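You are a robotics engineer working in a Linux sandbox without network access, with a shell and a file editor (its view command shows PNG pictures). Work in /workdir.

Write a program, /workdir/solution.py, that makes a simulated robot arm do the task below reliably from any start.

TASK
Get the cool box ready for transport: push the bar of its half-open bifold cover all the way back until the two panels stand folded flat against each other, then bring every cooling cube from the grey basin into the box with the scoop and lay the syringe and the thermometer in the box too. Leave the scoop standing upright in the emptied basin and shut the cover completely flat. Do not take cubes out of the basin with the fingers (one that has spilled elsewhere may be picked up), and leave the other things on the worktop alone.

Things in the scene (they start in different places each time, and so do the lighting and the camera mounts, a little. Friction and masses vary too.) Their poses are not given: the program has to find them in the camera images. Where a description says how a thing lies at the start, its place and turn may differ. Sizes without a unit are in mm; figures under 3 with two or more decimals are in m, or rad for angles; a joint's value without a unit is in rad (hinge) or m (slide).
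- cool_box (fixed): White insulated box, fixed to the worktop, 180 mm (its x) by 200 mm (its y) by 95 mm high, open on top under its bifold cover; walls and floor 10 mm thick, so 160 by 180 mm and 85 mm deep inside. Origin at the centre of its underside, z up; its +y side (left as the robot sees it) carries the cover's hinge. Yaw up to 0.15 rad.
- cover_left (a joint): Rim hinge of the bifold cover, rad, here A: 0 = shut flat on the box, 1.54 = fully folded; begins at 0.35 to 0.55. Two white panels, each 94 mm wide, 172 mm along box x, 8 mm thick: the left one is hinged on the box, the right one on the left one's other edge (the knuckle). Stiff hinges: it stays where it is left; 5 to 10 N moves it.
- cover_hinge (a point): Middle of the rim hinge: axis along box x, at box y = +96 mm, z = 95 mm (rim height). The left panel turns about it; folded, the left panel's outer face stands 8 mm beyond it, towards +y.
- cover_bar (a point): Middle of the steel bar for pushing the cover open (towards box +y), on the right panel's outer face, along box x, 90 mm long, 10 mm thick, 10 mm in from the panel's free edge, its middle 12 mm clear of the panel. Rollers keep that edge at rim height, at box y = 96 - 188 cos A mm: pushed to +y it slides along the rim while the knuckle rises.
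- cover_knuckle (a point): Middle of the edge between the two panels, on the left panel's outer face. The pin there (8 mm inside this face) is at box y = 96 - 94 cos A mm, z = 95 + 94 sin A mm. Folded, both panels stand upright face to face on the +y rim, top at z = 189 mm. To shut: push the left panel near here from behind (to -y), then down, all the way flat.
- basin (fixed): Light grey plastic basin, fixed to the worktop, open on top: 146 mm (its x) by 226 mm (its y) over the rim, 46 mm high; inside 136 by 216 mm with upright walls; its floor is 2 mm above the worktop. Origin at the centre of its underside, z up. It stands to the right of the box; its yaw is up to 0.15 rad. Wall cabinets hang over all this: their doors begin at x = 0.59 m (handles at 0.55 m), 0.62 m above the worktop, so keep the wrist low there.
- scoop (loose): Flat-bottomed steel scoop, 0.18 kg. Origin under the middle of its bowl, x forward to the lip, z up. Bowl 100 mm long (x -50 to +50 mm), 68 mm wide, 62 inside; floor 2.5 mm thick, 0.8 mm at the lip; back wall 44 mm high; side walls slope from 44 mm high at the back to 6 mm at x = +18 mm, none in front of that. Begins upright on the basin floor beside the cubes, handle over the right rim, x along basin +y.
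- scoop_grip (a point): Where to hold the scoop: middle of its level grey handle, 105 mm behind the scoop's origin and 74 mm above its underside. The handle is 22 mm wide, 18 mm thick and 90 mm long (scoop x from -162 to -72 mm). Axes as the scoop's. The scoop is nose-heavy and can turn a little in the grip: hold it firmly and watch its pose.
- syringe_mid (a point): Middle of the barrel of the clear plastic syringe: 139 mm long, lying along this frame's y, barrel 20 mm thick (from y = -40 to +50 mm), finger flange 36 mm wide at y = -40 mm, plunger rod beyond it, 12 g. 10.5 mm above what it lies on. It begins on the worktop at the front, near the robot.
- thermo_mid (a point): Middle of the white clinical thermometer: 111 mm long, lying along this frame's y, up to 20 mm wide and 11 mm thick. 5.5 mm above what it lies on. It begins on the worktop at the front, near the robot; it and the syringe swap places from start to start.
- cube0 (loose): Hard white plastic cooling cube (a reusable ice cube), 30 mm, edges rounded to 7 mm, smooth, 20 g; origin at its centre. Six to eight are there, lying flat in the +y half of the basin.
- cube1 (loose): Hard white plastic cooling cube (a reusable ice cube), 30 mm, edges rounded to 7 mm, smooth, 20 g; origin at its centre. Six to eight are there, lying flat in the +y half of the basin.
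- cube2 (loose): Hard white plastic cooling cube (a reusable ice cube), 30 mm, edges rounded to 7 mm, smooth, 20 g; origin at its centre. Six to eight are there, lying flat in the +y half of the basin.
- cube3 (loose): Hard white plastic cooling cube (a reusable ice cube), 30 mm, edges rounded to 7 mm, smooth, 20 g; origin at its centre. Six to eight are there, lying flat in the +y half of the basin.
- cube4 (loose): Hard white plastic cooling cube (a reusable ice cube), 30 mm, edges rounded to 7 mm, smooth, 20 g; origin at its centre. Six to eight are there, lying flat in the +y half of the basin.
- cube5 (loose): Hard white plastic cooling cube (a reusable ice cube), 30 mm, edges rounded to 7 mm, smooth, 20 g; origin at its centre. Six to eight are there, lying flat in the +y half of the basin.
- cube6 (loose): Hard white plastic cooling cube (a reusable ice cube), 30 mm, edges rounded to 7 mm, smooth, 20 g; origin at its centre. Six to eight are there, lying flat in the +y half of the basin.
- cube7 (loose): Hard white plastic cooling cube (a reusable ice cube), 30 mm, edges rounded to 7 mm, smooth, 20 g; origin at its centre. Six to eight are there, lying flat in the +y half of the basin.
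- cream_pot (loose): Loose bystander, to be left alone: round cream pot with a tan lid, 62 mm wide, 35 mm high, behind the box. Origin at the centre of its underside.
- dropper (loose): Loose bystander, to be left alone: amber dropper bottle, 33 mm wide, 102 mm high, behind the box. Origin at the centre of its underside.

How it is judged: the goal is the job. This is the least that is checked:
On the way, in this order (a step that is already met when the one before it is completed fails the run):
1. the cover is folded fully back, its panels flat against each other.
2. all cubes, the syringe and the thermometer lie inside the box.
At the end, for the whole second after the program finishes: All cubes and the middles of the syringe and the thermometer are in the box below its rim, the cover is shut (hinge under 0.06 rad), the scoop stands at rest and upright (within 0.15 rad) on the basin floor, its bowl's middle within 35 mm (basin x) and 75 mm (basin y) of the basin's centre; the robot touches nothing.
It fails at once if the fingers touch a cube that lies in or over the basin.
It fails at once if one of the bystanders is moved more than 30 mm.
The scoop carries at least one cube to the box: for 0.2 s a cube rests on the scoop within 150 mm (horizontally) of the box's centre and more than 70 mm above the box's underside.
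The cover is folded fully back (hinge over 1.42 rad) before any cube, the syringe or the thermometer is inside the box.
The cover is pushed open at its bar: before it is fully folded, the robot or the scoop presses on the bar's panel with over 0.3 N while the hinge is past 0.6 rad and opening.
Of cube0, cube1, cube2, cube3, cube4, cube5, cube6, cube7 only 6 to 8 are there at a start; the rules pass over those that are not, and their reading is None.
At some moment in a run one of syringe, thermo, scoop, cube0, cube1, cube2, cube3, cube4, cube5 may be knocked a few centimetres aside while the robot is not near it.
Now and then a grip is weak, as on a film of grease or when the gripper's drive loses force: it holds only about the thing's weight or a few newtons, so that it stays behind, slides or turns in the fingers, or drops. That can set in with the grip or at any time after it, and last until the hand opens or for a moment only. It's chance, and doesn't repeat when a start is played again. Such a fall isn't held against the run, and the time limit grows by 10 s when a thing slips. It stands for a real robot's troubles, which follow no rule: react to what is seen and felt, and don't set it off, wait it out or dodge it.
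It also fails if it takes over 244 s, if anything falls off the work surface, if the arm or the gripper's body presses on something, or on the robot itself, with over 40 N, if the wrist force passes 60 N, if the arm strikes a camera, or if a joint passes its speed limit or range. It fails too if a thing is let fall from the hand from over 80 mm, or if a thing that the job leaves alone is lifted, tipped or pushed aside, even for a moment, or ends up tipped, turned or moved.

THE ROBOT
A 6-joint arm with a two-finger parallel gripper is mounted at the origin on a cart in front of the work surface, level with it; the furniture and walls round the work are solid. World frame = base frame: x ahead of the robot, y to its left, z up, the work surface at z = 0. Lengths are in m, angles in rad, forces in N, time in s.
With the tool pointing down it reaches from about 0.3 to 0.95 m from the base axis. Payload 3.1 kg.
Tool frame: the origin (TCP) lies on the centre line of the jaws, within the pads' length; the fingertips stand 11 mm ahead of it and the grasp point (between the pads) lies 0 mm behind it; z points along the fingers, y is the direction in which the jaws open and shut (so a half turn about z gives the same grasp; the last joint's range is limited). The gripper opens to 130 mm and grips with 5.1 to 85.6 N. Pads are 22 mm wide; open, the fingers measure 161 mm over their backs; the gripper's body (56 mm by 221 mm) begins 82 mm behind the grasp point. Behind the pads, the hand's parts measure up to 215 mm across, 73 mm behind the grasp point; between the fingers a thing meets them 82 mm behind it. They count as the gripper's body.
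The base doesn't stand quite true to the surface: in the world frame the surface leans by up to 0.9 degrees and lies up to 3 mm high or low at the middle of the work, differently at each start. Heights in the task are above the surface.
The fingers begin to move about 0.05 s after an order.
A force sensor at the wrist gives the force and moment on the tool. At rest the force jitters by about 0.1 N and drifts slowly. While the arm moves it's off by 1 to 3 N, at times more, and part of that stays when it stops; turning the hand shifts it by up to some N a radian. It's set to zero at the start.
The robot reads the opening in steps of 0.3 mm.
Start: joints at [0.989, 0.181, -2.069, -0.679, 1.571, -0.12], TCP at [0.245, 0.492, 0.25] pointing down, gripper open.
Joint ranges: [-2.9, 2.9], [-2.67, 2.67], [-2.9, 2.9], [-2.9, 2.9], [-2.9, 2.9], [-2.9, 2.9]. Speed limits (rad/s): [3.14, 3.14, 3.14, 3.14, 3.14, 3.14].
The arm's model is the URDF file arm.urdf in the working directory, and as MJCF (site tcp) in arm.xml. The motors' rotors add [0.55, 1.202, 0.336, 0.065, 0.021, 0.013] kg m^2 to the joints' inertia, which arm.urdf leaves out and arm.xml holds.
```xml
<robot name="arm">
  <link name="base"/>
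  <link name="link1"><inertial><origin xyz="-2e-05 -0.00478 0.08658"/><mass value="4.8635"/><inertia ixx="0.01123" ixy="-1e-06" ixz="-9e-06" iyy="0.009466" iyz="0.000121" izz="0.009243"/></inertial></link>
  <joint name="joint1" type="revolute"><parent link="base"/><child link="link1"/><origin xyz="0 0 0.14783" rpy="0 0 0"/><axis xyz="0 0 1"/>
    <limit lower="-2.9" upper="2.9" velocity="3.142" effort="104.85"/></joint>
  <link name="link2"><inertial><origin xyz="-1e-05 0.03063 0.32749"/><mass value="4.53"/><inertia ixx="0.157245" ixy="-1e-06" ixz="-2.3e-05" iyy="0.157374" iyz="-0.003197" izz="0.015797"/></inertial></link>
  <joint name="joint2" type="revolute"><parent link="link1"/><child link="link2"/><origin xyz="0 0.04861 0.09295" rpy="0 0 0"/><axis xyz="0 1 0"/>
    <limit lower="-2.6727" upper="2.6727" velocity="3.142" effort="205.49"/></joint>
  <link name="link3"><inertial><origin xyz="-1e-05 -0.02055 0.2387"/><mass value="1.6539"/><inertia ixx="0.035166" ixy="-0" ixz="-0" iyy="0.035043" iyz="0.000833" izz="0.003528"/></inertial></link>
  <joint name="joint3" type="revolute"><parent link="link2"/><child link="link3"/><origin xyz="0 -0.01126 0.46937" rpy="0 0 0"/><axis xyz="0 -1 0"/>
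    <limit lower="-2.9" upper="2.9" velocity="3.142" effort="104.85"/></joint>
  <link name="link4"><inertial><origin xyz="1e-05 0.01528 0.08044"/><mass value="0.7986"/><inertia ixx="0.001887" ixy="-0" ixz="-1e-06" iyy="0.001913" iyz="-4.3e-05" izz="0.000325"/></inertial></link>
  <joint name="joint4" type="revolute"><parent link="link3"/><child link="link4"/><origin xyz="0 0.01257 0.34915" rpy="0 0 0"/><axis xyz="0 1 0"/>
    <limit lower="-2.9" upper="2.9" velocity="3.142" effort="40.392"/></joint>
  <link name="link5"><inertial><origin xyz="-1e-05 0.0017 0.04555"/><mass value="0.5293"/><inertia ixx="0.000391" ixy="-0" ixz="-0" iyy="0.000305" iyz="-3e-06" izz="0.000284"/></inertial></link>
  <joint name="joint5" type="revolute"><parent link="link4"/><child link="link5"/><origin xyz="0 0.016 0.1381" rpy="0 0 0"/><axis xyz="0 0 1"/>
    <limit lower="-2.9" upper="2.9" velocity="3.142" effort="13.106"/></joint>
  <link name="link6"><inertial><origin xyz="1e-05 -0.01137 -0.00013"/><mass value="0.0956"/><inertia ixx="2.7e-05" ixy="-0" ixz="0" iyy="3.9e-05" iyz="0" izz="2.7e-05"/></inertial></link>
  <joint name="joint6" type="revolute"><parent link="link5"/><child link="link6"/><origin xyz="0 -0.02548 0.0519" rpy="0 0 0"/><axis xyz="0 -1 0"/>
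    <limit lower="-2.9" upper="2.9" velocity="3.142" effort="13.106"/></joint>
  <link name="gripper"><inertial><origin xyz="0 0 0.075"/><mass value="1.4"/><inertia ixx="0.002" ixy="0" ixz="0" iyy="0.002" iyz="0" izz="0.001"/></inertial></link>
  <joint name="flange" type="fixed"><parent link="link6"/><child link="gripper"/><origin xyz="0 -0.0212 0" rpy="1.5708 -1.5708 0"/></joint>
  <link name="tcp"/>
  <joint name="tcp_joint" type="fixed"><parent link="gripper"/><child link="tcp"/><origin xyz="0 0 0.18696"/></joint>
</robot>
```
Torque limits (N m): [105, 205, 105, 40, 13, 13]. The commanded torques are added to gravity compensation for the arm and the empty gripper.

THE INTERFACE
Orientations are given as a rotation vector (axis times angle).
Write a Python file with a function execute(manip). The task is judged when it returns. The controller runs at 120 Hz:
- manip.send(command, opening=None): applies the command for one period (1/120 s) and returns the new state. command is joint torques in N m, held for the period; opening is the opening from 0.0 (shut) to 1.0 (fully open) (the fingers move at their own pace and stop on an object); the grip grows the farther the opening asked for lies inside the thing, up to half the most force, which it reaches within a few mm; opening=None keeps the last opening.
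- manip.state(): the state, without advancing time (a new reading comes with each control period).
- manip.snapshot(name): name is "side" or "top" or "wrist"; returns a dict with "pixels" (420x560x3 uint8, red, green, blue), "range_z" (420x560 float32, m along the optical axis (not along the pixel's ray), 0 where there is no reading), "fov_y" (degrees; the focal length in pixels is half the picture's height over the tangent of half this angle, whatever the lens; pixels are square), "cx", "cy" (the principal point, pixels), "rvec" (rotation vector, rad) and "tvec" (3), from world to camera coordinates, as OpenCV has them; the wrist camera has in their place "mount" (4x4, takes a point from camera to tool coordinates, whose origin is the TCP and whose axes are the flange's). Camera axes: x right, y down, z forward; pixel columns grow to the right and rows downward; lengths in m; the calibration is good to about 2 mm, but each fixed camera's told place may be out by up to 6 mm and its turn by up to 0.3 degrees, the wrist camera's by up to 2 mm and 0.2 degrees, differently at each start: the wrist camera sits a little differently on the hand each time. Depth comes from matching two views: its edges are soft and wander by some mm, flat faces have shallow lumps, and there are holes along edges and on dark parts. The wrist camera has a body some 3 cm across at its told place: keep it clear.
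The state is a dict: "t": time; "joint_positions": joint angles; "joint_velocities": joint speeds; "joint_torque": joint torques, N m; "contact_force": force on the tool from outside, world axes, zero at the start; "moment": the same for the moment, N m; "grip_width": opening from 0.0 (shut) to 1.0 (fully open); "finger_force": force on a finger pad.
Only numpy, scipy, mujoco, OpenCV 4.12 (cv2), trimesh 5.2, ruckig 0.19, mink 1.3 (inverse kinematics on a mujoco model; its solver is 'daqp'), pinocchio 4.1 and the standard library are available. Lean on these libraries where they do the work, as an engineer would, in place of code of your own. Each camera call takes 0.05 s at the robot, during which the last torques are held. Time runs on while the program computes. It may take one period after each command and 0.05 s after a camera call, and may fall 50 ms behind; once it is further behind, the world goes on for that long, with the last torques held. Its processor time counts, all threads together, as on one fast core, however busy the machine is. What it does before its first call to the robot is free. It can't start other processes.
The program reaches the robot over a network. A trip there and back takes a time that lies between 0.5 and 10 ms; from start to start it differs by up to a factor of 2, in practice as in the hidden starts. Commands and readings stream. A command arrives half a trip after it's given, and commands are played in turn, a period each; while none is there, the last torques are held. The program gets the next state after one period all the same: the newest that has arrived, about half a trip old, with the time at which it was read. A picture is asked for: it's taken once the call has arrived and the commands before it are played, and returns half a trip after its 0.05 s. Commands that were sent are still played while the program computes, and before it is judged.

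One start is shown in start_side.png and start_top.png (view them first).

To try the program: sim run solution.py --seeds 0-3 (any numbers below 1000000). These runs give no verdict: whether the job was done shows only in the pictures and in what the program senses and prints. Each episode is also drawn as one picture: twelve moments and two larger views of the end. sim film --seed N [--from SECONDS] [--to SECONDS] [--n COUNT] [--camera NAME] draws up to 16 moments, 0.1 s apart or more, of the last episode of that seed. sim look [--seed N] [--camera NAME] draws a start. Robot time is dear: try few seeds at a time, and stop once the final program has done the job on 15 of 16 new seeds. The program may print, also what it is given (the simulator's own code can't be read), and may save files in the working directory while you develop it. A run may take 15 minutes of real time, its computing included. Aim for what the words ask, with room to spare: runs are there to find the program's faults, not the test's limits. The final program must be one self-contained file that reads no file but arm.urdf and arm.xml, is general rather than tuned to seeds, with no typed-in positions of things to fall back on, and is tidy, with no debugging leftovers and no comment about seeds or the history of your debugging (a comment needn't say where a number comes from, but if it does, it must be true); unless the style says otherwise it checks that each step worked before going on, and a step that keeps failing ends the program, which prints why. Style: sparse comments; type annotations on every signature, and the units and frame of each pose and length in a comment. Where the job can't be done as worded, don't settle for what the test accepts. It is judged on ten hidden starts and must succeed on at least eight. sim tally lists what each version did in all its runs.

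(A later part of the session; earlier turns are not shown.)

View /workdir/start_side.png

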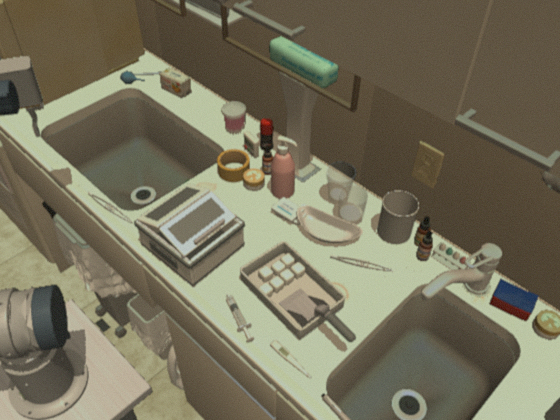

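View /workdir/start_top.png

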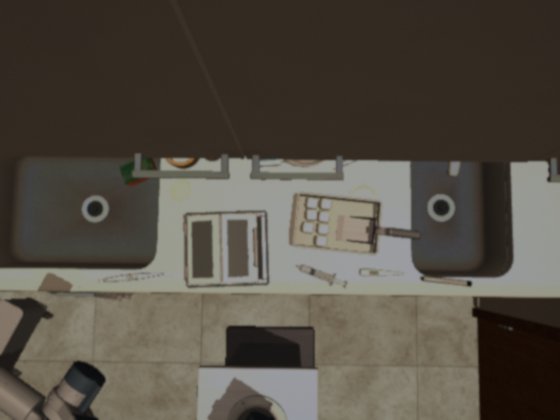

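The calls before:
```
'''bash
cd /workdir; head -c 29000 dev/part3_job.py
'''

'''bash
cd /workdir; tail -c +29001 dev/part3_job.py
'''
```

```text


# Planning.

ALONG_Y = np.pi / 2
GRIP_LEAN = 0.17  # rad; leaning the fingers towards the bowl keeps the lip in the wrist camera's view
USUAL_GRIP = inverse(tool_down(HANDLE, 0.0, GRIP_LEAN))  # the scoop's pose in the tool frame
DIG_PITCH, CARRY_PITCH, POUR_PITCH = 0.09, -0.24, 0.80  # rad, nose down
STEEPEST_DIG = 0.95  # rad
CARRY_HEIGHT, HOVER_HEIGHT = 0.133, 0.068  # m, of the lip over the worktop: clear of the box, clear of the basin
PARKED_LIP = 0.038  # m, basin y
LOOK_HEIGHT = 0.24  # m, of the TCP: clear of everything
INSTRUMENTS = {"syringe", "thermometer"}
FIRM_GRIP = 15.0  # N on a pad
EMPTY_GAP = 0.003  # m; with less between the pads, nothing is held


@dataclass
class Stroke:
    """A push of the scoop up to the +y wall of frame, which is the basin's frame or that turned by half."""
    frame: Array
    lane: float  # m, frame x of the scoop's middle
    start: float  # m, frame y at which the lip is set down
    behind: list[tuple[float, float]]  # m, frame y and height of what the bowl has to clear
    flattest: float  # rad, least pitch

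    def pitch(self, lip: float) -> float:
        """Least nose-down pitch (rad) with the lip on the floor at frame y = lip (m)."""
        needed = [min(np.arccos(np.clip((lip - y - 0.004) / BOWL_LENGTH, 0, 1)), np.arctan2(height + 0.005, lip - y - 0.003))
                  for y, height in self.behind]
        return max(self.flattest, *needed)

    def course(self) -> tuple[Array, Array, Array]:
        """Way gone (m, turning counted in), the lip's frame y (m) and a gently easing pitch (rad), up to the wall."""
        lips = np.linspace(self.start, BASIN_INSIDE[1] - 0.001, 200)
        needed = np.array([self.pitch(lip) for lip in lips])
        pitches = np.maximum.accumulate(needed + 9 * lips) - 9 * lips
        return lips - lips[0] + 0.13 * (pitches[0] - pitches), lips, pitches


def plan_stroke(basin: Array, cubes: Array, failed: list[Stroke]) -> Stroke:
    """The stroke that promises most of the cubes (their tops, m, basin frame)."""
    options = []
    reach = BASIN_INSIDE[0] - BOWL_HALF_WIDTH - 0.002
    for sign in (1, -1):
        # Going backwards, the handle must stay above the box.
        frame, first, flattest = (basin, -0.076, DIG_PITCH) if sign > 0 else (basin @ pose(yaw=np.pi), -0.02, 0.25)
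        for lane in np.linspace(-reach, reach, 17):
            aside, along = np.abs(sign * cubes[:, 0] - lane), sign * cubes[:, 1]
            touched = aside < BOWL_HALF_WIDTH + 0.014
            for start in np.arange(first, 0.068, 0.004):
                if np.any(touched & (np.abs(along - start) < 0.024)):
                    continue
                ahead = touched & (along > start)
                caught = ahead & (aside < 0.024)
                if not caught.any():
                    continue
                behind = [(y + 0.018, z) for y, z in zip(along[touched & ~ahead], cubes[touched & ~ahead, 2])]
                stroke = Stroke(frame, lane, start, [(-BASIN_INSIDE[1], BASIN_RIM), *behind], flattest)
                pitch = stroke.pitch(start)
                if pitch > STEEPEST_DIG:
                    continue
                repeats = sum(np.allclose(old.frame[:2, 0], frame[:2, 0], atol=0.1) and abs(old.lane - lane) < 0.006
                              for old in failed)
                run_up = along[ahead].min() - start
                left = sign * cubes[~caught, 0]
                loads_left = 0 if not len(left) else 1 if np.ptp(left) < 0.045 else 2
                gain = min(caught.sum(), 4) - 0.45 * (ahead & ~caught).sum() - 1.2 * loads_left
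                risk = 300 * np.mean(aside[caught] ** 2) + 0.4 * pitch + 3 * abs(run_up - 0.034) + 1.6 * (sign < 0)
                options.append((gain - risk - 0.8 * repeats, stroke))
    if not options:
        raise Failure("the scoop cannot get behind the cubes left in the basin")
    return max(options, key=lambda option: option[0])[1]


def highest(cells: Array, low: Any, high: Any, default: float) -> float:
    """Height (m) of the highest cell within a rectangle."""
    inside = (cells[:, 0] > low[0]) & (cells[:, 0] < high[0]) & (cells[:, 1] > low[1]) & (cells[:, 1] < high[1])
    return float(cells[inside, 2].max(initial=default))


def clashes(tool: Array, gap: float, obstacles: Array) -> int:
    """How many obstacle points (m, in the frame of the tool pose) the hand would meet, beyond a few stray ones."""
    return max(0, np.count_nonzero(hand_shape(apply(inverse(tool), obstacles), gap) < 0.001) - 3)


def facing_right(thing: Thing) -> Thing:
    """The thing, described in the direction that the hand can take up and carry to the box."""
    bearing = np.arctan2(thing.middle[1], thing.middle[0])
    return thing.turned_round() if abs(wrap(thing.yaw - bearing + 0.9)) > np.pi / 2 else thing


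def holds(thing: Thing) -> list[Thing]:
    """Ways to hold a thing, the best first. A thing gripped askew turns square as the pads close."""
    if thing.name == "cube":
        return [replace(thing, yaw=thing.yaw + turn + skew, tips=tips, slope=lean) for lean in (0.0, 0.3, -0.3)
                for skew in (0.0, 0.25, -0.25) for tips in (0.008, 0.014) for turn in (0.0, np.pi / 2)]
    flat = thing.name == "thermometer"
    shifts = [shift for shift in (0.0, 0.008, -0.008, 0.016, -0.016, 0.026, -0.026, 0.04, -0.04)
              if thing.ends[0] + 0.028 < shift < thing.ends[1] - 0.028 and (abs(shift) < 0.03 or not flat)]
    ways = itertools.product(shifts or [0.0], (0.0, 0.25, -0.25), (0.0, 0.12, -0.12) if flat else (0.0, 0.12, -0.12, 0.24, -0.24),
                             (thing.tips,) if flat else (thing.tips, 0.006))
    return [replace(thing.held_at(shift), yaw=thing.yaw + skew, cant=cant, tips=tips)
            for shift, skew, cant, tips in sorted(ways, key=lambda way: abs(way[0]) + 0.16 * (abs(way[1]) + abs(way[2])) + 3 * way[3])]


def plan_grasp(thing: Thing, obstacles: Array) -> tuple[Thing, float] | None:
    """The thing as it is best held and the gap (m) to come with, if there is room. obstacles: m, worktop frame."""
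    for way in map(facing_right, holds(thing)):
        skew = 0.0 if thing.name == "cube" else 0.024 * abs(np.sin(way.yaw - thing.yaw))
        gaps = thing.width + skew + np.array([0.010] if way.cant else [0.010, 0.018, 0.026])
        if not clashes(way.grasp(gaps[0]), gaps[0], obstacles):
            return way, max(gap for gap in gaps if not clashes(way.grasp(gap), gap, obstacles))
    return None


def plan_drag(thing: Thing, obstacles: Array, ground: HeightMap) -> tuple[Array, Array] | None:
    """Tool pose with the shut fingertips on a hemmed-in thing, and a pull (m) that frees it; worktop frame."""
    sides = [pose(yaw=thing.yaw + turn)[:3, 0] for turn in np.arange(12) * np.pi / 6]
    gap = thing.width + 0.014
    for reach, side in itertools.product((0.015, 0.03, 0.05, 0.075, 0.1), sides):
        halfway, moved = (replace(thing, middle=thing.middle + share * reach * side) for share in (0.5, 1.0))
        on_worktop = np.nan_to_num(ground.at(moved.middle + 0.03 * np.array(sides)), nan=-1) > -0.006
        if np.count_nonzero(on_worktop) < 10 or max(np.count_nonzero(at.shape(obstacles) < 0) for at in (halfway, moved)) > 3:
            continue
        if all(clashes(facing_right(replace(moved, cant=cant)).grasp(gap), gap, obstacles) for cant in (0.0, 0.12, -0.12)):
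            continue
        for turn, cant in itertools.product((0.0, np.pi / 2), (0.0, 0.2, -0.2)):
            press = (tool_down(thing.middle + 0.003 * side, facing_right(replace(thing, yaw=thing.yaw + turn)).yaw)
                     @ pose(roll=cant) @ pose((0, 0, -FINGERTIP)))
            if not any(clashes(shifted(press, share * reach * side), 0.0, obstacles) for share in (0.0, 0.5, 1.0)):
                return press, reach * side
    return None


def plan_scoop_grasp(scoop: Array, obstacles: Array) -> tuple[Array, float]:
    """Tool pose on the handle, as near the usual one as there is room for, and the gap (m) to come with."""
    _, pitch, roll = Rotation.from_matrix(scoop[:3, :3]).as_euler("ZYX")
    roll = wrap(roll, np.pi if abs(wrap(roll, np.pi)) < 0.9 else np.pi / 2)
    options = []
    for shift in (0.0, -0.012, 0.010, -0.026, -0.042):
        spot = apply(scoop, HANDLE + (shift, 0, 0))
        for share, lean in itertools.product((1.0, 0.5, 0.0), (GRIP_LEAN, 0.03)):
            tool = (pose(spot, heading(scoop), share * np.clip(pitch, -0.45, 0.8), share * np.clip(roll, -0.45, 0.45))
                    @ tool_down((0, 0, 0), 0.0, lean))
            for gap in (0.052, 0.036):
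                hits = clashes(tool, gap, obstacles) + 100 * (spot[2] < 0.014)
                options.append((hits + 5 * abs(shift) + 0.3 * (1 - share) - 0.6 * lean - gap, tool, gap))
    return min(options, key=lambda option: option[0])[1:]


def plan_rest(thing: Thing, cells: Array) -> tuple[Array, float]:
    """Lowest steady place in the box for a held thing, among cells (m, box frame).

    Returns a pose in the box frame, on what the thing will lie on, x along its length, and the gap to open to (m).
    """
    cells = thinned(cells[cells[:, 2] > BOX_LINING + 0.003], 0.004)
    half, gap = (0.012 if thing.name == "thermometer" else 0.019), thing.width + 0.012
    reach = gap / 2 + FINGER_THICKNESS
    outline = np.array([(end, side, 0) for end in thing.ends for side in (-0.012, 0.012)])
    bar_y = apply(right_panel(COVER_FOLDED), BAR)[1] - BAR_RADIUS
    places = []
    for yaw in -ALONG_Y + np.linspace(-0.45, 0.45, 7):
        turned, skew = pose(yaw=yaw), abs(np.cos(yaw))
        for x, y in itertools.product(np.arange(-0.045, 0.046, 0.0075), np.arange(-0.066, 0.04, 0.006)):
            place = shifted(turned, (x, y, 0))
            corners = apply(place, outline)
            room = min(BOX_INSIDE[0] - np.abs(corners[:, 0]).max(), BOX_INSIDE[1] + corners[:, 1].min(),
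                       bar_y - corners[:, 1].max(), BOX_INSIDE[0] - abs(x) - reach - 0.004,
                       BOX_INSIDE[1] + y - reach * skew - 0.014, bar_y - y - 0.11 * skew - 0.016)
            places.append((room, place))
    enough = min(0.006, max(room for room, _ in places))
    options = []
    for room, place in places:
        if room < enough - 0.003:
            continue
        local = apply(inverse(place), cells)
        fore = highest(local, (0, -half), (thing.ends[1], half), BOX_FLOOR)
        aft = highest(local, (thing.ends[0], -half), (0, half), BOX_FLOOR)
        fingers = highest(local, (-FINGER_HALF_WIDTH - 0.002, -reach), (FINGER_HALF_WIDTH + 0.002, reach), BOX_FLOOR)
        level = max(fore, aft, fingers - 0.004)
        cost = level + 0.6 * (level - min(fore, aft)) + 12 * max(0.0, enough - room) - 0.2 * min(room, 0.015)
        options.append((cost, shifted(place, level * UP)))
    return min(options, key=lambda option: option[0])[1], gap


class Job:
    """The steps of the task, and what is known about the scene."""

    def __init__(self, arm: Arm) -> None:
        self.arm = arm
        self.worktop, self.box, self.basin = np.eye(4), np.eye(4), np.eye(4)
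        self.cover = 0.0  # hinge angle, rad
        self.keep_off: HeightMap | None = None  # 1 on the worktop's cells with things to be left alone
        self.fixtures = np.zeros((0, 3))  # points on tall things beside the work, such as the tap
        self.grip: Array | None = None  # the scoop's pose in the tool frame while it is held
        self.handled: set[str] = set()  # names of the things that the fingers have held
        self.packed: set[str] = set()  # names of the things known to have reached the box
        self.cube_count = 0  # at the start
        self.cubes_packed = 0  # seen in the box before anything was laid on them
        self.loads = 0

    def report(self, text: str) -> None:
        print(f"{self.arm.time:6.1f} s  {text}")

    def run(self) -> None:
        self.survey()
        self.open_cover()
        for _ in range(3):
            self.empty_basin()
            if self.pack_by_hand():
                break
        else:
            raise Failure("cubes keep turning up in the basin")
        self.shut_cover()
        for _ in range(3):
            self.rise(LOOK_HEIGHT)
            self.arm.set_width(MAX_OPENING)
            if self.scoop_stands(self.find_scoop([self.look_at_basin()])):
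                return
            self.report("the scoop is out of place")
            self.empty_basin(cover_open=False)
        raise Failure("the scoop does not stand upright in the basin")

    # Looking.

    def rise(self, height: float) -> None:
        """Lift the TCP straight up to at least this height (m)."""
        if height > self.arm.target[2, 3] + 0.002:
            self.arm.move(shifted(self.arm.target, (height - self.arm.target[2, 3]) * UP), 0.2)

    def look_from(self, frame: Array, xyz: Any, lean: float = 0.09) -> View:
        """Wrist view with the TCP at xyz (m, in the frame) and the camera towards the frame's +y."""
        self.arm.move(frame @ tool_down(xyz, ALONG_Y, lean))
        return self.arm.look("wrist")[0]

    def look_at_box(self) -> View:
        return self.look_from(self.box, (0, -0.07, LOOK_HEIGHT + 0.03))

    def look_at_basin(self) -> View:
        return self.look_from(self.basin, (0, -0.085, LOOK_HEIGHT))

    def look_around(self) -> list[View]:
        """Views of the box, of the worktop in front and of the basin."""
        front = between(self.box, self.basin, 0.75)
        return [self.look_at_box(), self.look_from(front, (-0.07, -0.04, LOOK_HEIGHT + 0.02)), self.look_at_basin()]

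    def loose_points(self, points: Array) -> Array:
        """The points over the worktop that are not part of it, the basin, the box or what is to be left alone."""
        local = apply(inverse(self.worktop), points)
        keep = (local[:, 2] > 0.005) & (local[:, 2] < 0.3) & np.all((local[:, :2] > WORK_LOW) & (local[:, :2] < WORK_HIGH), 1)
        if self.keep_off:
            keep &= (self.keep_off.at(local) == 0) | (local[:, 2] > 0.2)
        points = points[keep]
        points = points[basin_shape(apply(inverse(self.basin), points)) > 0.004]
        local = apply(inverse(self.box), points)
        return points[(box_body_shape(local) > 0.006) & (cover_shape(local, self.cover) > 0.008)]

    def loose_map(self, views: list[View], scoop: Array) -> tuple[HeightMap, Array]:
        """Height map of what is loose and its mask, without the scoop and what lies in the box below the rim."""
        points = self.loose_points(np.vstack([view.points for view in views]))
        points = points[scoop_shape(apply(inverse(scoop), points)) > 0.006]
        local = apply(inverse(self.box), points)
        points = points[~within(local, BOX_INSIDE) | ((local[:, 2] > 0.05) & (local[:, 1] < 0.058))]
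        heights = HeightMap.of(apply(inverse(self.worktop), points), WORK_LOW, WORK_HIGH)
        mask = ndimage.binary_opening(heights.height > 0.005, np.ones((2, 2)))
        for part in heights.parts(mask, 25):
            cells = apply(inverse(self.box) @ self.worktop, heights.points(part))
            if within(cells, BOX_HALF).mean() > 0.5 and np.count_nonzero(cells[:, 2] > BOX_RIM - 0.002) < 15:
                mask &= ~part
        return heights, mask

    def obstacles(self, views: list[View], near: Array, own: Callable[[Array], Array]) -> Array:
        """Points on all that stands around a spot (m), hidden sides of box and basin included, but for own(points)."""
        seen = np.vstack([view.points for view in views])
        seen = thinned(seen[np.linalg.norm(seen[:, :2] - near[:2], axis=1) < 0.2], 0.004)
        points = np.vstack([seen[~own(seen)], self.fixtures, apply(self.box, box_surface(self.cover).points),
                            apply(self.basin, BASIN_SURFACE.points)])
        points = points[np.linalg.norm(points[:, :2] - near[:2], axis=1) < 0.2]
        return thinned(points[apply(inverse(self.worktop), points)[:, 2] > 0.007], 0.004)

    def survey(self) -> None:
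        """Find worktop, box, basin and scoop, and mark what is to be left alone."""
        top, side = self.arm.look("top", "side")
        self.worktop = fit_worktop(top.points)
        box, basin = rough_places(np.vstack([top.cloud(self.worktop), side.cloud(self.worktop)]))
        self.box, self.basin = self.worktop @ box, self.worktop @ basin
        views = self.look_around()
        self.worktop = fit_worktop(np.vstack([view.points for view in views]))
        self.box, self.cover = fit_box(views[0], self.worktop @ box)
        self.basin = fit_basin(views[2], self.worktop @ basin)
        at_basin = View(views[2].points[within(views[2].cloud(self.basin), BASIN_HALF + (0.02, 0.14))], views[2].eye)
        scoop = self.find_scoop([at_basin])
        self.cube_count = len(self.cubes_in_basin([(at_basin, scoop)]))
        tall = side.points[(side.points[:, 2] > 0.11) & (side.points[:, 2] < 0.25)]
        self.fixtures = tall[within(apply(inverse(self.basin), tall), BASIN_HALF, 0.2)
                             & ~within(apply(inverse(self.box), tall), BOX_HALF, 0.05)]
        self.mark_bystanders(*self.loose_map(views, scoop))
        self.report(f"{self.cube_count} cubes in the basin, cover at {self.cover:.2f} rad")

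    def mark_bystanders(self, heights: HeightMap, mask: Array) -> None:
        """All that is loose outside box and basin is to be left alone, but for what lies in front of the basin."""
        cells = heights.points(mask)
        from_box, from_basin = (apply(inverse(frame) @ self.worktop, cells) for frame in (self.box, self.basin))
        in_front = (from_basin[:, 0] < 0) & (from_basin[:, 1] > -BASIN_HALF[1] - 0.08) & (from_box[:, 1] < 0)
        under_handle = within(from_basin, BASIN_HALF + (0.012, 0.08))
        mask[mask] = ~(in_front | under_handle | within(from_box, BOX_HALF, 0.02))
        others = np.zeros_like(mask)
        for part in heights.parts(mask, 25):
            others |= part
        self.keep_off = replace(heights, height=ndimage.binary_dilation(others, iterations=5))

    def find_scoop(self, views: list[View]) -> Array:
        """The scoop's pose, from the view that shows most of it."""
        found = []
        for view in views:
            loose = self.loose_points(view.points)
            if len(loose) > 100:
                parked = self.basin @ pose((0, PARKED_LIP, BASIN_FLOOR), ALONG_Y) @ inverse(LIP)
                found.append((*best_scoop(view, loose, [parked, *scoop_guesses(loose)], 6), view))
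        scoop, area, view = max(found, key=lambda fit: fit[1], default=(None, 0.0, None))
        if area < 0.0015:
            raise Failure("the scoop cannot be found")
        return refine_scoop(view, scoop)

    def cubes_in_basin(self, sights: list[tuple[View, Array]]) -> Array:
        """Tops of the cubes in the basin (m, basin frame), from views with the scoop's pose in each."""
        clouds = []
        for view, scoop in sights:
            local = view.cloud(self.basin)
            local = local[within(local, BASIN_INSIDE, -0.003) & (local[:, 2] < HOVER_HEIGHT)]
            clouds.append(local[scoop_shape(apply(inverse(scoop) @ self.basin, local)) > 0.005])
        return cube_tops(HeightMap.of(np.vstack(clouds), -BASIN_INSIDE, BASIN_INSIDE), BASIN_FLOOR)

    def box_contents(self, view: View) -> HeightMap:
        """Height map of the box's inside, box frame."""
        local = view.cloud(self.box)
        return HeightMap.of(local[within(local, BOX_INSIDE, -0.004) & (local[:, 2] < BOX_RIM - 0.008)], -BOX_INSIDE, BOX_INSIDE)

    def read_cover(self) -> None:
        self.cover = cover_angle(cover_points(self.look_at_box(), self.box))

    # The cover.

    def open_cover(self) -> None:
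        """Push the bar back with the side of the shut fingers."""
        arm, lean = self.arm, 0.35

        def at_bar(angle: float, back: float = 0.0) -> Array:
            bar = apply(right_panel(angle), BAR) - (0, back, 0)
            return self.box @ tool_down(bar, ALONG_Y, lean) @ pose((-FINGER_HALF_WIDTH - BAR_RADIUS, 0, 0.002))

        arm.set_width(0.0)
        for _ in range(3):
            start = self.cover
            arm.move(shifted(at_bar(start, 0.014), (0, -0.03, 0.09)))
            arm.move(at_bar(start, 0.014), 0.12, guard=arm.bumped(12))
            arm.hold(0.1)
            guard = arm.pushed(-self.box[:3, 1], 26)
            if (arm.move(at_bar(start), 0.04, guard=guard)
                    and arm.follow(lambda share: at_bar(start + share * (1.47 - start)), 3.0, guard)):
                arm.move(at_bar(COVER_FOLDED, -0.008), 0.02, guard=arm.pushed(-self.box[:3, 1], 12))
            arm.move(shifted(arm.target, -0.02 * self.box[:3, 1] + 0.012 * UP))
            arm.move(shifted(arm.target, -0.04 * self.box[:3, 1] + 0.1 * UP))
            self.read_cover()
            self.report(f"cover pushed back to {self.cover:.2f} rad")
            if self.cover > 1.49:
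                return
        raise Failure("the cover does not fold back")

    def shut_cover(self) -> None:
        """Follow the left panel down with the fingertips, near the knuckle."""
        arm = self.arm

        def at_panel(angle: float, clear: float = 0.0) -> Array:
            spot = apply(left_panel(angle), (0, PANEL - 0.016, PANEL_THICKNESS + clear))
            lean = -0.12 - 0.2 * angle / COVER_FOLDED
            return self.box @ tool_down(spot, ALONG_Y, lean) @ pose((FINGER_HALF_WIDTH, 0, -FINGERTIP))

        arm.set_width(0.0)
        for _ in range(3):
            start = self.cover
            self.rise(LOOK_HEIGHT)
            behind = at_panel(start, 0.018)
            arm.move(shifted(behind, (LOOK_HEIGHT - behind[2, 3]) * UP))
            arm.move(behind, 0.12, guard=arm.bumped(12))
            guard = arm.bumped(30)
            if arm.move(at_panel(start), 0.04, guard=guard):
                arm.follow(lambda share: at_panel(start + share * (0.06 - start)), 0.6 + 2.0 * start, guard)
            if not guard():
                arm.move(at_panel(0.0, -0.008), 0.009, guard=arm.pushed(UP, 12))
            arm.move(shifted(arm.target, 0.015 * (self.box[:3, 1] * np.sin(self.cover) + UP)))
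            self.rise(LOOK_HEIGHT)
            self.read_cover()
            self.report(f"cover pushed shut to {self.cover:.2f} rad")
            if self.cover < 0.04:
                return
        raise Failure("the cover does not shut")

    # Holding things.

    def hold_on(self, least_force: float) -> None:
        """From now on, raise Slip if the fingers shut or press with less than least_force (N)."""
        arm = self.arm

        def watch() -> None:
            if arm.width < EMPTY_GAP or arm.state["finger_force"] < least_force:
                arm.watch = None
                raise Slip("it dropped from the fingers" if arm.width < EMPTY_GAP else "the grip gave way")

        arm.watch = watch

    def let_go(self, gap: float) -> None:
        self.arm.watch, self.arm.load_weight, self.grip = None, 0.0, None
        self.arm.set_width(self.arm.width)
        self.arm.work_fingers(gap)

    # The scoop.

    def lip_at(self, frame: Array, xyz: Any, pitch: float) -> Array:
        """Tool pose that puts the held scoop's lip at xyz (m, in the frame), pointing along +y, nose down by pitch."""
        return frame @ pose(xyz, ALONG_Y, pitch) @ inverse(self.grip @ LIP)

    def move_scoop(self, goal: Array, speed: float = 0.25, spin: float = 1.0) -> None:
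        if not self.arm.move(goal, speed, spin, self.arm.bumped(14), self.grip):
            raise Slip("the scoop ran into something")

    def bowl_in_basin(self, scoop: Array) -> bool:
        """Whether the bowl is in or straight over the basin."""
        return bool(within(apply(inverse(self.basin) @ scoop, BOWL_CORNERS), BASIN_HALF, 0.02).all())

    def scoop_stands(self, scoop: Array) -> bool:
        """Whether the scoop stands upright on the basin's floor, near its middle."""
        local = inverse(self.basin) @ scoop
        return bool(local[2, 2] > np.cos(0.08) and np.all(np.abs(local[:3, 3]) < (0.028, 0.065, 0.008)))

    def lift_clear(self) -> bool:
        """Lift the held scoop until it can be moved sideways. Returns whether it needed lifting."""
        scoop = self.arm.target @ self.grip
        wanted = HOVER_HEIGHT if self.bowl_in_basin(scoop) else BOX_RIM + 0.02
        lift = wanted - apply(inverse(self.worktop) @ scoop, BOWL_CORNERS)[:, 2].min()
        under_bar = apply(inverse(self.box) @ scoop, BOWL_CORNERS)[:, 1].max() - 0.05
        if lift > 0.003:
            back = max(0.0, under_bar) * self.box[:3, 1]
            self.arm.move(shifted(self.arm.target, lift * UP - back), 0.12, guard=self.arm.bumped(18))
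        return lift > 0.003

    def take_scoop(self) -> int:
        """Find the scoop wherever it lies, grasp its handle and lift it. Returns how many cubes it holds."""
        arm = self.arm
        self.rise(LOOK_HEIGHT)
        arm.set_width(MAX_OPENING)
        views = [self.look_at_basin()]
        try:
            scoop = self.find_scoop(views)
        except Failure:
            scoop = None
        if scoop is None or not self.bowl_in_basin(scoop):
            views = self.look_around()
            scoop = self.find_scoop(views)
        handle = apply(scoop, HANDLE)
        view = self.look_from(pose((*handle[:2], 0), heading(scoop) - ALONG_Y), (0, 0, max(0.21, handle[2] + 0.1)))
        scoop = refine_scoop(view, best_scoop(view, self.loose_points(view.points), [scoop], 1)[0])
        obstacles = self.obstacles([view, *views], handle, lambda seen: scoop_shape(apply(inverse(scoop), seen)) < 0.008)
        grasp, gap = plan_scoop_grasp(scoop, obstacles)
        arm.set_width(gap)
        if not (arm.move(grasp @ pose((0, 0, -0.05)), 0.2, guard=arm.bumped(14)) and arm.move(grasp, 0.08, guard=arm.bumped(10))):
            raise Slip("the way to the handle is blocked")
        arm.work_fingers(0.0)
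        if not 0.014 < arm.width < 0.030:
            raise Slip("the handle was missed")
        self.grip = inverse(arm.tool) @ scoop
        arm.load_weight, arm.load_centre = SCOOP_WEIGHT, apply(self.grip, SCOOP_CENTRE)
        self.hold_on(FIRM_GRIP)
        self.lift_clear()
        return len(self.cubes_on_scoop(self.check_scoop(0.2)))

    def read_grip(self) -> tuple[View, bool]:
        """Look at the held scoop and update its pose in the hand. Returns the view and whether it was seen."""
        view, tool = self.arm.look("wrist")[0], self.arm.tool
        local = view.cloud(tool)
        near = self.loose_points(view.points[(np.abs(local[:, 1]) < 0.1) & (np.linalg.norm(local, axis=1) < 0.24)])
        scoop, area = best_scoop(view, near, [tool @ self.grip], 1)
        if area < 0.004:
            guesses = [tool @ pose(pitch=-turn) @ self.grip @ pose(HANDLE + (slide, 0, 0), roll=roll) @ pose(-HANDLE)
                       for turn in np.arange(-0.6, 1.3, 0.12) for slide in (-0.015, 0.0, 0.02, 0.04) for roll in (-0.6, 0, 0.6)]
            scoop, area = best_scoop(view, near, [scoop, *guesses], 4)
        if area > 0.0015:
            self.grip = inverse(tool) @ scoop
            self.arm.load_centre = apply(self.grip, SCOOP_CENTRE)
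        return view, area > 0.0015

    def check_scoop(self, most_turn: float = 0.12) -> View:
        """Look at the held scoop; raise Slip if it has slid, or turned by more than most_turn (rad)."""
        before = self.grip
        view, seen = self.read_grip()
        if not seen:
            raise Slip("the scoop is not where it was held")
        turned = np.linalg.norm(turn_between(before, self.grip))
        slid = np.linalg.norm(apply(self.grip, HANDLE) - apply(before, HANDLE))
        if turned > most_turn or slid > 0.008:
            raise Slip(f"the scoop turned by {turned:.2f} rad and slid by {1000 * slid:.0f} mm")
        return view

    def grip_is_near_usual(self, turn: float, slide: float) -> bool:
        """Whether the scoop sits in the hand as it should, within a turn (rad) and a slide (m)."""
        return bool(np.linalg.norm(turn_between(USUAL_GRIP, self.grip)) < turn
                    and np.linalg.norm(apply(self.grip, HANDLE)) < slide)

    def cubes_on_scoop(self, view: View) -> Array:
        """Tops of the cubes on the held scoop, m, scoop frame."""
        local, half = view.cloud(self.arm.tool @ self.grip), np.array([0.07, 0.055])
        local = local[within(local, half) & (local[:, 2] > 0.008) & (local[:, 2] < 0.07)]
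        return cube_tops(HeightMap.of(local[scoop_shape(local) > 0.004], -half, half), 0.002)

    def scan_basin(self) -> tuple[Array, int]:
        """Look past either side of the held scoop. Returns the cubes in the basin and the number on the scoop."""
        if not self.grip_is_near_usual(0.22, 0.018):
            raise Slip("the scoop sits askew in the hand")
        if not self.bowl_in_basin(self.arm.target @ self.grip):
            self.move_scoop(self.lip_at(self.basin, (-0.03, 0.085, CARRY_HEIGHT), 0.0))
        sights
```

```text
 = []
        for x in (-0.048, 0.048):
            self.move_scoop(self.lip_at(self.basin, (x, 0.085, HOVER_HEIGHT), 0.0))
            sights.append((self.check_scoop(), self.arm.tool @ self.grip))
        return self.cubes_in_basin(sights), len(self.cubes_on_scoop(sights[-1][0]))

    def dig(self, stroke: Stroke) -> int:
        """Slide the scoop under the cubes and lift it. Returns how many it holds."""
        arm, lane = self.arm, stroke.lane
        pitch = stroke.pitch(stroke.start)
        if stroke.frame is not self.basin:
            self.move_scoop(self.lip_at(self.basin, (0, 0.03, HOVER_HEIGHT), 0.1))
        self.move_scoop(self.lip_at(stroke.frame, (0.9 * lane, stroke.start, HOVER_HEIGHT), pitch))
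        frame = fit_basin(self.check_scoop(), stroke.frame)
        self.move_scoop(self.lip_at(frame, (0.95 * lane, stroke.start, BASIN_FLOOR + 0.006), pitch), 0.07)
        arm.touch_down(self.lip_at(frame, (lane, stroke.start, BASIN_FLOOR - 0.005), pitch), 1.5)
        floor = (inverse(frame) @ arm.target @ self.grip @ LIP)[2, 3]
        if floor > BASIN_FLOOR + 0.0045:
            self.move_scoop(self.lip_at(frame, (0.9 * lane, stroke.start, HOVER_HEIGHT), pitch), 0.1)
            return 0
        floor = min(floor, BASIN_FLOOR + 0.0005)
        self.move_scoop(self.lip_at(frame, (lane, stroke.start, floor), pitch), 0.02)
        way, lips, pitches = stroke.course()

        def sliding(share: float) -> Array:
            lip, tilt = (np.interp(share * way[-1], way, values) for values in (lips, pitches))
            return self.lip_at(frame, (lane, lip, floor), tilt)

        arm.follow(sliding, max(way[-1] / 0.055, 1.2), arm.pushed(-frame[:3, 1], 14))
        lip = (inverse(frame) @ arm.tool @ self.grip @ LIP)[1, 3] - 0.0015
        if not arm.move(self.lip_at(frame, (0.97 * lane, lip, 0.046), CARRY_PITCH), 0.045, 0.35, arm.bumped(18), self.grip @ LIP):
            raise Slip("the scoop is caught in the basin")
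        self.move_scoop(self.lip_at(frame, (0.6 * lane, lip - 0.02, HOVER_HEIGHT + 0.025), CARRY_PITCH), 0.1)
        load = self.cubes_on_scoop(self.check_scoop())
        if np.any(np.abs(load[:, 1]) > 0.022) or np.any(load[:, 0] > 0.036):
            self.jiggle()
            load = self.cubes_on_scoop(self.check_scoop())
        if stroke.frame is not self.basin:
            self.move_scoop(self.lip_at(self.basin, (0, 0.04, HOVER_HEIGHT + 0.025), CARRY_PITCH), spin=0.9)
        return len(load)

    def jiggle(self) -> None:
        """Shake the load over the basin, so that a cube on the edge settles or falls back now."""
        start = self.arm.target
        for share in np.linspace(0, 1, round(1.4 / DT)):
            phase = 2 * np.pi * 4 * share
            self.arm.step(shifted(start, 0.006 * np.sin(np.pi * share) ** 2 * np.array([np.sin(phase), np.cos(phase), 0])))

    def pour(self) -> None:
        """Carry the load over, lower the bowl into the box and tip it."""
        x, y = ((0.03, 0.035), (0.03, 0.0), (-0.03, 0.03), (0.0, 0.0))[self.loads % 4]
        self.loads += 1
        lip = apply(inverse(self.basin) @ self.arm.target @ self.grip, LIP[:3, 3])
        self.move_scoop(self.lip_at(self.basin, (*lip[:2], CARRY_HEIGHT), CARRY_PITCH), 0.15)
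        self.move_scoop(self.lip_at(self.box, (x, 0.035, CARRY_HEIGHT), CARRY_PITCH), 0.2)
        self.move_scoop(self.lip_at(self.box, (x, 0.035, 0.075), 0.05), 0.12)
        for pitch in (POUR_PITCH, POUR_PITCH + 0.2):
            self.move_scoop(self.lip_at(self.box, (x, y, 0.062), pitch), 0.1, 0.6)
            self.arm.hold(0.2)
            self.move_scoop(self.lip_at(self.box, (x, y - 0.02, 0.118), pitch), 0.1)
            if not len(self.cubes_on_scoop(self.check_scoop())):
                break

    def levelled(self, lip: Any, share: float = 1.0) -> tuple[Array, float]:
        """Tool pose with the lip at a point (m, basin frame) and the scoop as level as the hand can lean.

        Also returns the nose-down pitch (rad) that is left; share scales how much of it the pose has.
        """
        level = self.lip_at(self.basin, lip, 0.0)
        _, lean, roll = Rotation.from_matrix((inverse(tool_down(lip, heading(level))) @ level)[:3, :3]).as_euler("ZYX")
        hanging, canted = lean - np.clip(lean, -0.5, 0.26), roll - np.clip(roll, -0.5, 0.5)
        return self.basin @ pose(lip, ALONG_Y, share * hanging, -canted) @ inverse(self.grip @ LIP), hanging

    def shift_scoop(self, x: float, y: float) -> None:
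        """Move the lip to over a point (m, basin frame) without lowering the bowl, however the scoop is held."""
        tool = self.levelled((x, y, 0))[0]
        now, then = (apply(held @ self.grip, BOWL_CORNERS)[:, 2].min() for held in (self.arm.target, tool))
        self.arm.move(shifted(tool, (now - then) * UP), 0.15, 0.8, self.arm.bumped(20), self.grip @ LIP)

    def set_scoop_down(self, cubes: Array) -> None:
        """Stand the scoop in the basin, clear of the cubes (m, basin frame). One that hangs is laid over its lip."""
        arm = self.arm

        def cost(spot: tuple[float, float]) -> float:
            overlap = np.minimum(0.052 - np.abs(cubes[:, 0] - spot[0]), 0.07 - np.abs(cubes[:, 1] - spot[1] + 0.05))
            tool = self.basin @ pose((*spot, BASIN_FLOOR), ALONG_Y) @ inverse(LIP) @ tool_down(HANDLE, 0.0, 0.3)
            cramped = np.count_nonzero(hand_shape(apply(inverse(tool), self.fixtures), 0.04) < 0.005) > 3
            return 50 * np.maximum(overlap, 0).sum() + cramped + abs(spot[0]) + abs(spot[1] - PARKED_LIP)

        x, y = min(itertools.product(np.linspace(-0.028, 0.028, 9), np.linspace(0.002, 0.098, 9)), key=cost)
        self.shift_scoop(x, y)
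        resting, hanging = self.levelled((x, y, 0))
        resting = shifted(resting, (BASIN_FLOOR - apply(inverse(self.basin) @ resting @ self.grip, BOWL_CORNERS)[:, 2].min()) * UP)
        if arm.move(shifted(resting, 0.006 * UP), 0.1, guard=arm.bumped(8)):
            arm.touch_down(shifted(resting, -0.005 * UP), 1.5)
        if hanging > 0.03:
            start = arm.target

            def laying(share: float) -> Array:
                first, now = (self.levelled((x, y, 0), left)[0] for left in (1.0, 1.0 - share))
                return shifted(start, (now - first)[:3, 3])

            arm.follow(laying, 0.5 + 2 * hanging, arm.bumped(15))
        self.release_scoop()

    def release_scoop(self) -> None:
        self.let_go(0.04)
        self.arm.move(self.arm.target @ pose((0, 0, -0.04)), 0.15)

    def return_scoop(self, loaded: bool) -> None:
        """Bring a scoop that sits badly in the hand over the basin, look for a free place and stand it there."""
        for _ in range(3):
            if not self.lift_clear():
                break
            self.read_grip()  # it may have swung further, once off the ground
        sights = []
        for x in (0.0,) if loaded else (0.05, -0.05):
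            self.shift_scoop(x, 0.05)
            sights.append((self.read_grip()[0], self.arm.tool @ self.grip))
        self.set_scoop_down(self.cubes_in_basin(sights))

    def recover_scoop(self) -> int:
        """Deal with a slip. Returns the number of cubes on a scoop that is held well enough to be emptied first.

        Otherwise the hand ends up open, and a scoop that it still held stands in the basin.
        """
        arm = self.arm
        arm.watch = None
        arm.brake(3.0)
        arm.hold(0.15)
        try:
            if self.grip is not None and arm.width > EMPTY_GAP:
                self.hold_on(0.0)
                view, seen = self.read_grip()
                scoop, load = arm.tool @ self.grip, len(self.cubes_on_scoop(view))
                low = apply(inverse(self.basin) @ scoop, BOWL_CORNERS)[:, 2].min() < 0.012 and arm.tool[2, 3] < 0.11
                if not (low and self.bowl_in_basin(scoop)):
                    if seen and load and arm.state["finger_force"] > FIRM_GRIP and self.grip_is_near_usual(0.6, 0.045):
                        self.hold_on(FIRM_GRIP)
                        return load
                    self.return_scoop(load > 0)
                    return 0
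        except Slip as slip:
            self.report(f"scoop: {slip}")
            arm.brake()
        self.release_scoop()
        return 0

    def empty_basin(self, cover_open: bool = True) -> None:
        """Scoop all cubes into the box and stand the scoop in the basin."""
        failed: list[Stroke] = []
        slips = load = 0
        while len(failed) < 5 and slips < 8 and self.loads < 10:
            try:
                if self.grip is None:
                    load = self.take_scoop()
                if not load:
                    cubes, load = self.scan_basin()
                    if not load and not len(cubes):
                        self.set_scoop_down(cubes)
                        return
                if not cover_open:
                    self.return_scoop(load > 0)
                    raise Failure("a cube was overlooked in the basin")
                if not load:
                    failed.append(plan_stroke(self.basin, cubes, failed))
                    load = self.dig(failed[-1])
                    self.report(f"scooped {load} of {len(cubes)} cubes")
                if load:
                    failed.clear()
                    self.pour()
                    load = 0
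            except Slip as slip:
                self.report(f"scoop: {slip}")
                slips += 1
                load = self.recover_scoop()
        raise Failure("the cubes cannot be scooped out of the basin")

    # Syringe, thermometer and spilled cubes.

    def things_outside(self, views: list[View], scoop: Array) -> list[Thing]:
        """What still has to go into the box by hand. Cubes in the basin are the scoop's business."""
        to_basin = inverse(self.basin) @ self.worktop
        things = [thing for thing in find_things(*self.loose_map(views, scoop))
                  if thing.name != "cube" or not within(apply(to_basin, [thing.middle]), BASIN_HALF, 0.008)[0]]
        return sorted(things, key=lambda thing: ("cube", "thermometer", "syringe").index(thing.name))

    def pack_by_hand(self) -> bool:
        """Lay spilled cubes, syringe and thermometer in the box until none is seen outside it.

        Returns False if the basin turns out to need the scoop again first.
        """
        for attempt in range(8):
            self.rise(LOOK_HEIGHT)
            self.arm.set_width(MAX_OPENING)
            views = self.look_around()
            scoop = self.find_scoop(views[2:])
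            if len(self.cubes_in_basin([(views[2], scoop)])):
                return False
            things = self.things_outside(views, scoop)
            spilled = [thing for thing in things if thing.name == "cube"]
            if spilled and attempt < 3:
                things = spilled
            elif self.handled <= {"cube"}:
                self.count_cubes(views[0])
            if not things:
                if INSTRUMENTS <= self.handled:
                    return True
                if attempt:
                    raise Failure(f"the {' and the '.join(INSTRUMENTS - self.handled)} cannot be found")
            contents = self.box_contents(views[0])
            for thing in things:
                contents = self.pack(thing, views, scoop, contents)
        raise Failure("not everything could be laid in the box")

    def pack(self, thing: Thing, views: list[View], scoop: Array, before: HeightMap) -> HeightMap:
        """One try at getting a thing into the box. Returns the box's contents afterwards."""
        laid = False
        try:
            self.lay_in_box(self.pick(thing, views, scoop), before)
            laid = True
        except Slip as slip:
            self.report(f"{thing.name}: {slip}")
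            self.arm.brake()
            self.let_go(self.arm.width + 0.01)
        self.rise(LOOK_HEIGHT)
        self.arm.set_width(MAX_OPENING)
        after = self.box_contents(self.look_at_box())
        risen = ndimage.binary_opening(after.height - before.height > 0.0025, np.ones((2, 2)))
        if laid or np.count_nonzero(risen) > 80:
            self.packed.add(thing.name)
            self.report(f"{thing.name} {'laid in' if laid else 'has fallen into'} the box")
        return after

    def count_cubes(self, box_view: View) -> None:
        tops = cube_tops(self.box_contents(box_view), BOX_FLOOR)
        self.cubes_packed = len(tops) + np.count_nonzero(tops[:, 2] > BOX_FLOOR + 1.8 * CUBE)
        self.report(f"{self.cubes_packed} of {self.cube_count} cubes seen in the box")

    def pick(self, thing: Thing, views: list[View], scoop: Array) -> Thing:
        """Grasp a thing from above after a closer look. Returns it as held, its length along tool x."""
        arm, thing = self.arm, facing_right(thing)
        arm.move(self.worktop @ tool_down((*thing.middle[:2], LOOK_HEIGHT - 0.01), thing.yaw))
        close = arm.look("wrist")[0]
        near = [other for other in self.things_outside([close], scoop)
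                if (other.name == "cube") == (thing.name == "cube") and np.linalg.norm(other.middle - thing.middle) < 0.06]
        if not near:
            raise Slip("it is not where it was seen")
        thing = min(near, key=lambda other: np.linalg.norm(other.middle - thing.middle))
        to_worktop = inverse(self.worktop)
        obstacles = apply(to_worktop, self.obstacles([close, *views], thing.middle,
                                                     lambda seen: thing.shape(apply(to_worktop, seen)) < 0.007))
        plan = plan_grasp(thing, obstacles)
        if plan is None:
            ground = HeightMap.of(np.vstack([view.cloud(self.worktop) for view in (close, *views)]), WORK_LOW, WORK_HIGH)
            if drag := plan_drag(thing, obstacles, ground):
                self.drag(*drag)
            raise Slip("there was no room for the fingers" + (", so it was drawn aside" if drag else ""))
        thing, gap = plan
        grasp = self.worktop @ thing.grasp(gap)
        arm.set_width(gap)
        if thing.name == "thermometer" and not thing.slope:  # too flat to be gripped by sight alone: feel for what it lies on
            self.come_down(shifted(grasp, 0.003 * UP))
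            if arm.touch_down(shifted(grasp, -0.007 * UP), 3.0):
                arm.move(shifted(arm.target, (arm.tool[2, 3] + 0.0008 - arm.target[2, 3]) * UP))
        else:
            self.come_down(grasp)
        stuck = arm.bumped(14)
        arm.work_fingers(0.0)
        if not 0.006 < arm.width < thing.width + 0.012:
            raise Slip("the fingers missed it")
        if stuck() or not arm.move(shifted(arm.target, 0.012 * UP), 0.05, guard=stuck):
            raise Slip("it is caught on something")
        self.handled.add(thing.name)
        self.hold_on(0.0)
        return thing

    def come_down(self, goal: Array) -> None:
        """Go to a tool pose along the fingers' direction, the last stretch slowly."""
        arm = self.arm
        arm.move(goal @ pose((0, 0, -max(0.05, arm.target[2, 3] - goal[2, 3] - 0.02))))
        if not arm.move(goal @ pose((0, 0, -0.03)), 0.18, guard=arm.bumped(12)):
            raise Slip("the way down to it is blocked")
        arm.hold(0.1)
        if not arm.move(goal, 0.035, guard=arm.pushed(UP, 7)):
            arm.move(shifted(arm.target, (arm.tool[2, 3] + 0.001 - arm.target[2, 3]) * UP))
            if arm.target[2, 3] - goal[2, 3] > 0.005:
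                raise Slip("a finger came down on something")

    def drag(self, press: Array, pull: Array) -> None:
        """Press the shut fingertips on a thing and draw it along (tool pose and m, worktop frame)."""
        arm, press = self.arm, self.worktop @ press
        arm.set_width(0.0)
        self.come_down(shifted(press, 0.005 * UP))
        if arm.touch_down(shifted(press, -0.006 * UP), 2.5):
            arm.move(shifted(arm.target, self.worktop[:3, :3] @ pull), 0.035, guard=arm.bumped(12))
        arm.move(shifted(arm.target, 0.02 * UP))

    def route(self, thing: Thing) -> list[Array]:
        """TCP waypoints (m) that get the held thing high enough to cross the box's rim."""
        start = self.arm.target[:3, 3]
        high = max(BOX_RIM + 0.018 + thing.tips + FINGERTIP + 0.1 * abs(np.sin(thing.slope)), start[2] + 0.01)
        x, y, _ = apply(inverse(self.basin), start)
        if thing.name == "cube":  # round the basin, never across it
            side = (BASIN_HALF[0] + 0.04) * (1 if x > BASIN_HALF[0] else -1)
            corners = [(side, y)] if y < -BASIN_HALF[1] and abs(x) < abs(side) else []
            corners += [(side, BASIN_HALF[1] + 0.04)] if y < BASIN_HALF[1] + 0.01 else []
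            return [apply(self.basin, (*corner, high)) for corner in [(x, y), *corners]]
        in_front = x < -BASIN_HALF[0] and thing.middle[2] < 0.027
        x, y, _ = apply(inverse(self.box), start)
        lead = np.abs(thing.ends).max() * abs(np.sin(thing.yaw - heading(self.box))) + 0.01
        if not in_front or y + lead > -BOX_HALF[1]:
            return [apply(self.box, (x, y, high))]
        # Stay low while near the worktop's edge, where a dropped thing could bounce off.
        low, short = BASIN_RIM + 0.007 + thing.tips + FINGERTIP, max(y, -BOX_HALF[1] - lead - 0.02)
        return list(apply(self.box, [(x, y, low), (x, short, low), (max(x, 0.0), short, high)]))

    def lay_in_box(self, thing: Thing, contents: HeightMap) -> None:
        """Carry the held thing over and lower it onto the box's contents."""
        arm = self.arm
        rest, gap = plan_rest(thing, contents.points(np.isfinite(contents.height)))
        lowest = BOX_RIM - CARRIAGE_BEGINS + 0.007
        height = max(lowest, rest[2, 3] + thing.tips + FINGERTIP + 0.001)
        goal = self.box @ tool_down((*rest[:2, 3], height), heading(rest))
        for point in self.route(thing):
            arm.move(shifted(arm.target, point - arm.target[:3, 3]), 0.2)
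        arm.move(shifted(goal, (arm.target[2, 3] - goal[2, 3]) * UP), 0.25)
        if arm.move(shifted(goal, 0.015 * UP), 0.12, guard=arm.pushed(UP, 8)):
            arm.hold(0.1)
            arm.move(goal, 0.03, guard=arm.pushed(UP, 3))
        self.let_go(max(gap, arm.width + 0.008))
        self.rise(LOOK_HEIGHT - 0.03)


def execute(manip: Any) -> None:
    job = Job(Arm(manip))
    try:
        job.run()
        missing = [*(INSTRUMENTS - job.packed), *["cube"] * (job.cube_count - job.cubes_packed)]
        job.report(f"finished, but not seen in the box: {', '.join(missing)}" if missing else "done")
    except Failure as failure:
        job.report(f"giving up: {failure}")
    job.arm.watch = None
    job.arm.brake()
    job.arm.rest()
```

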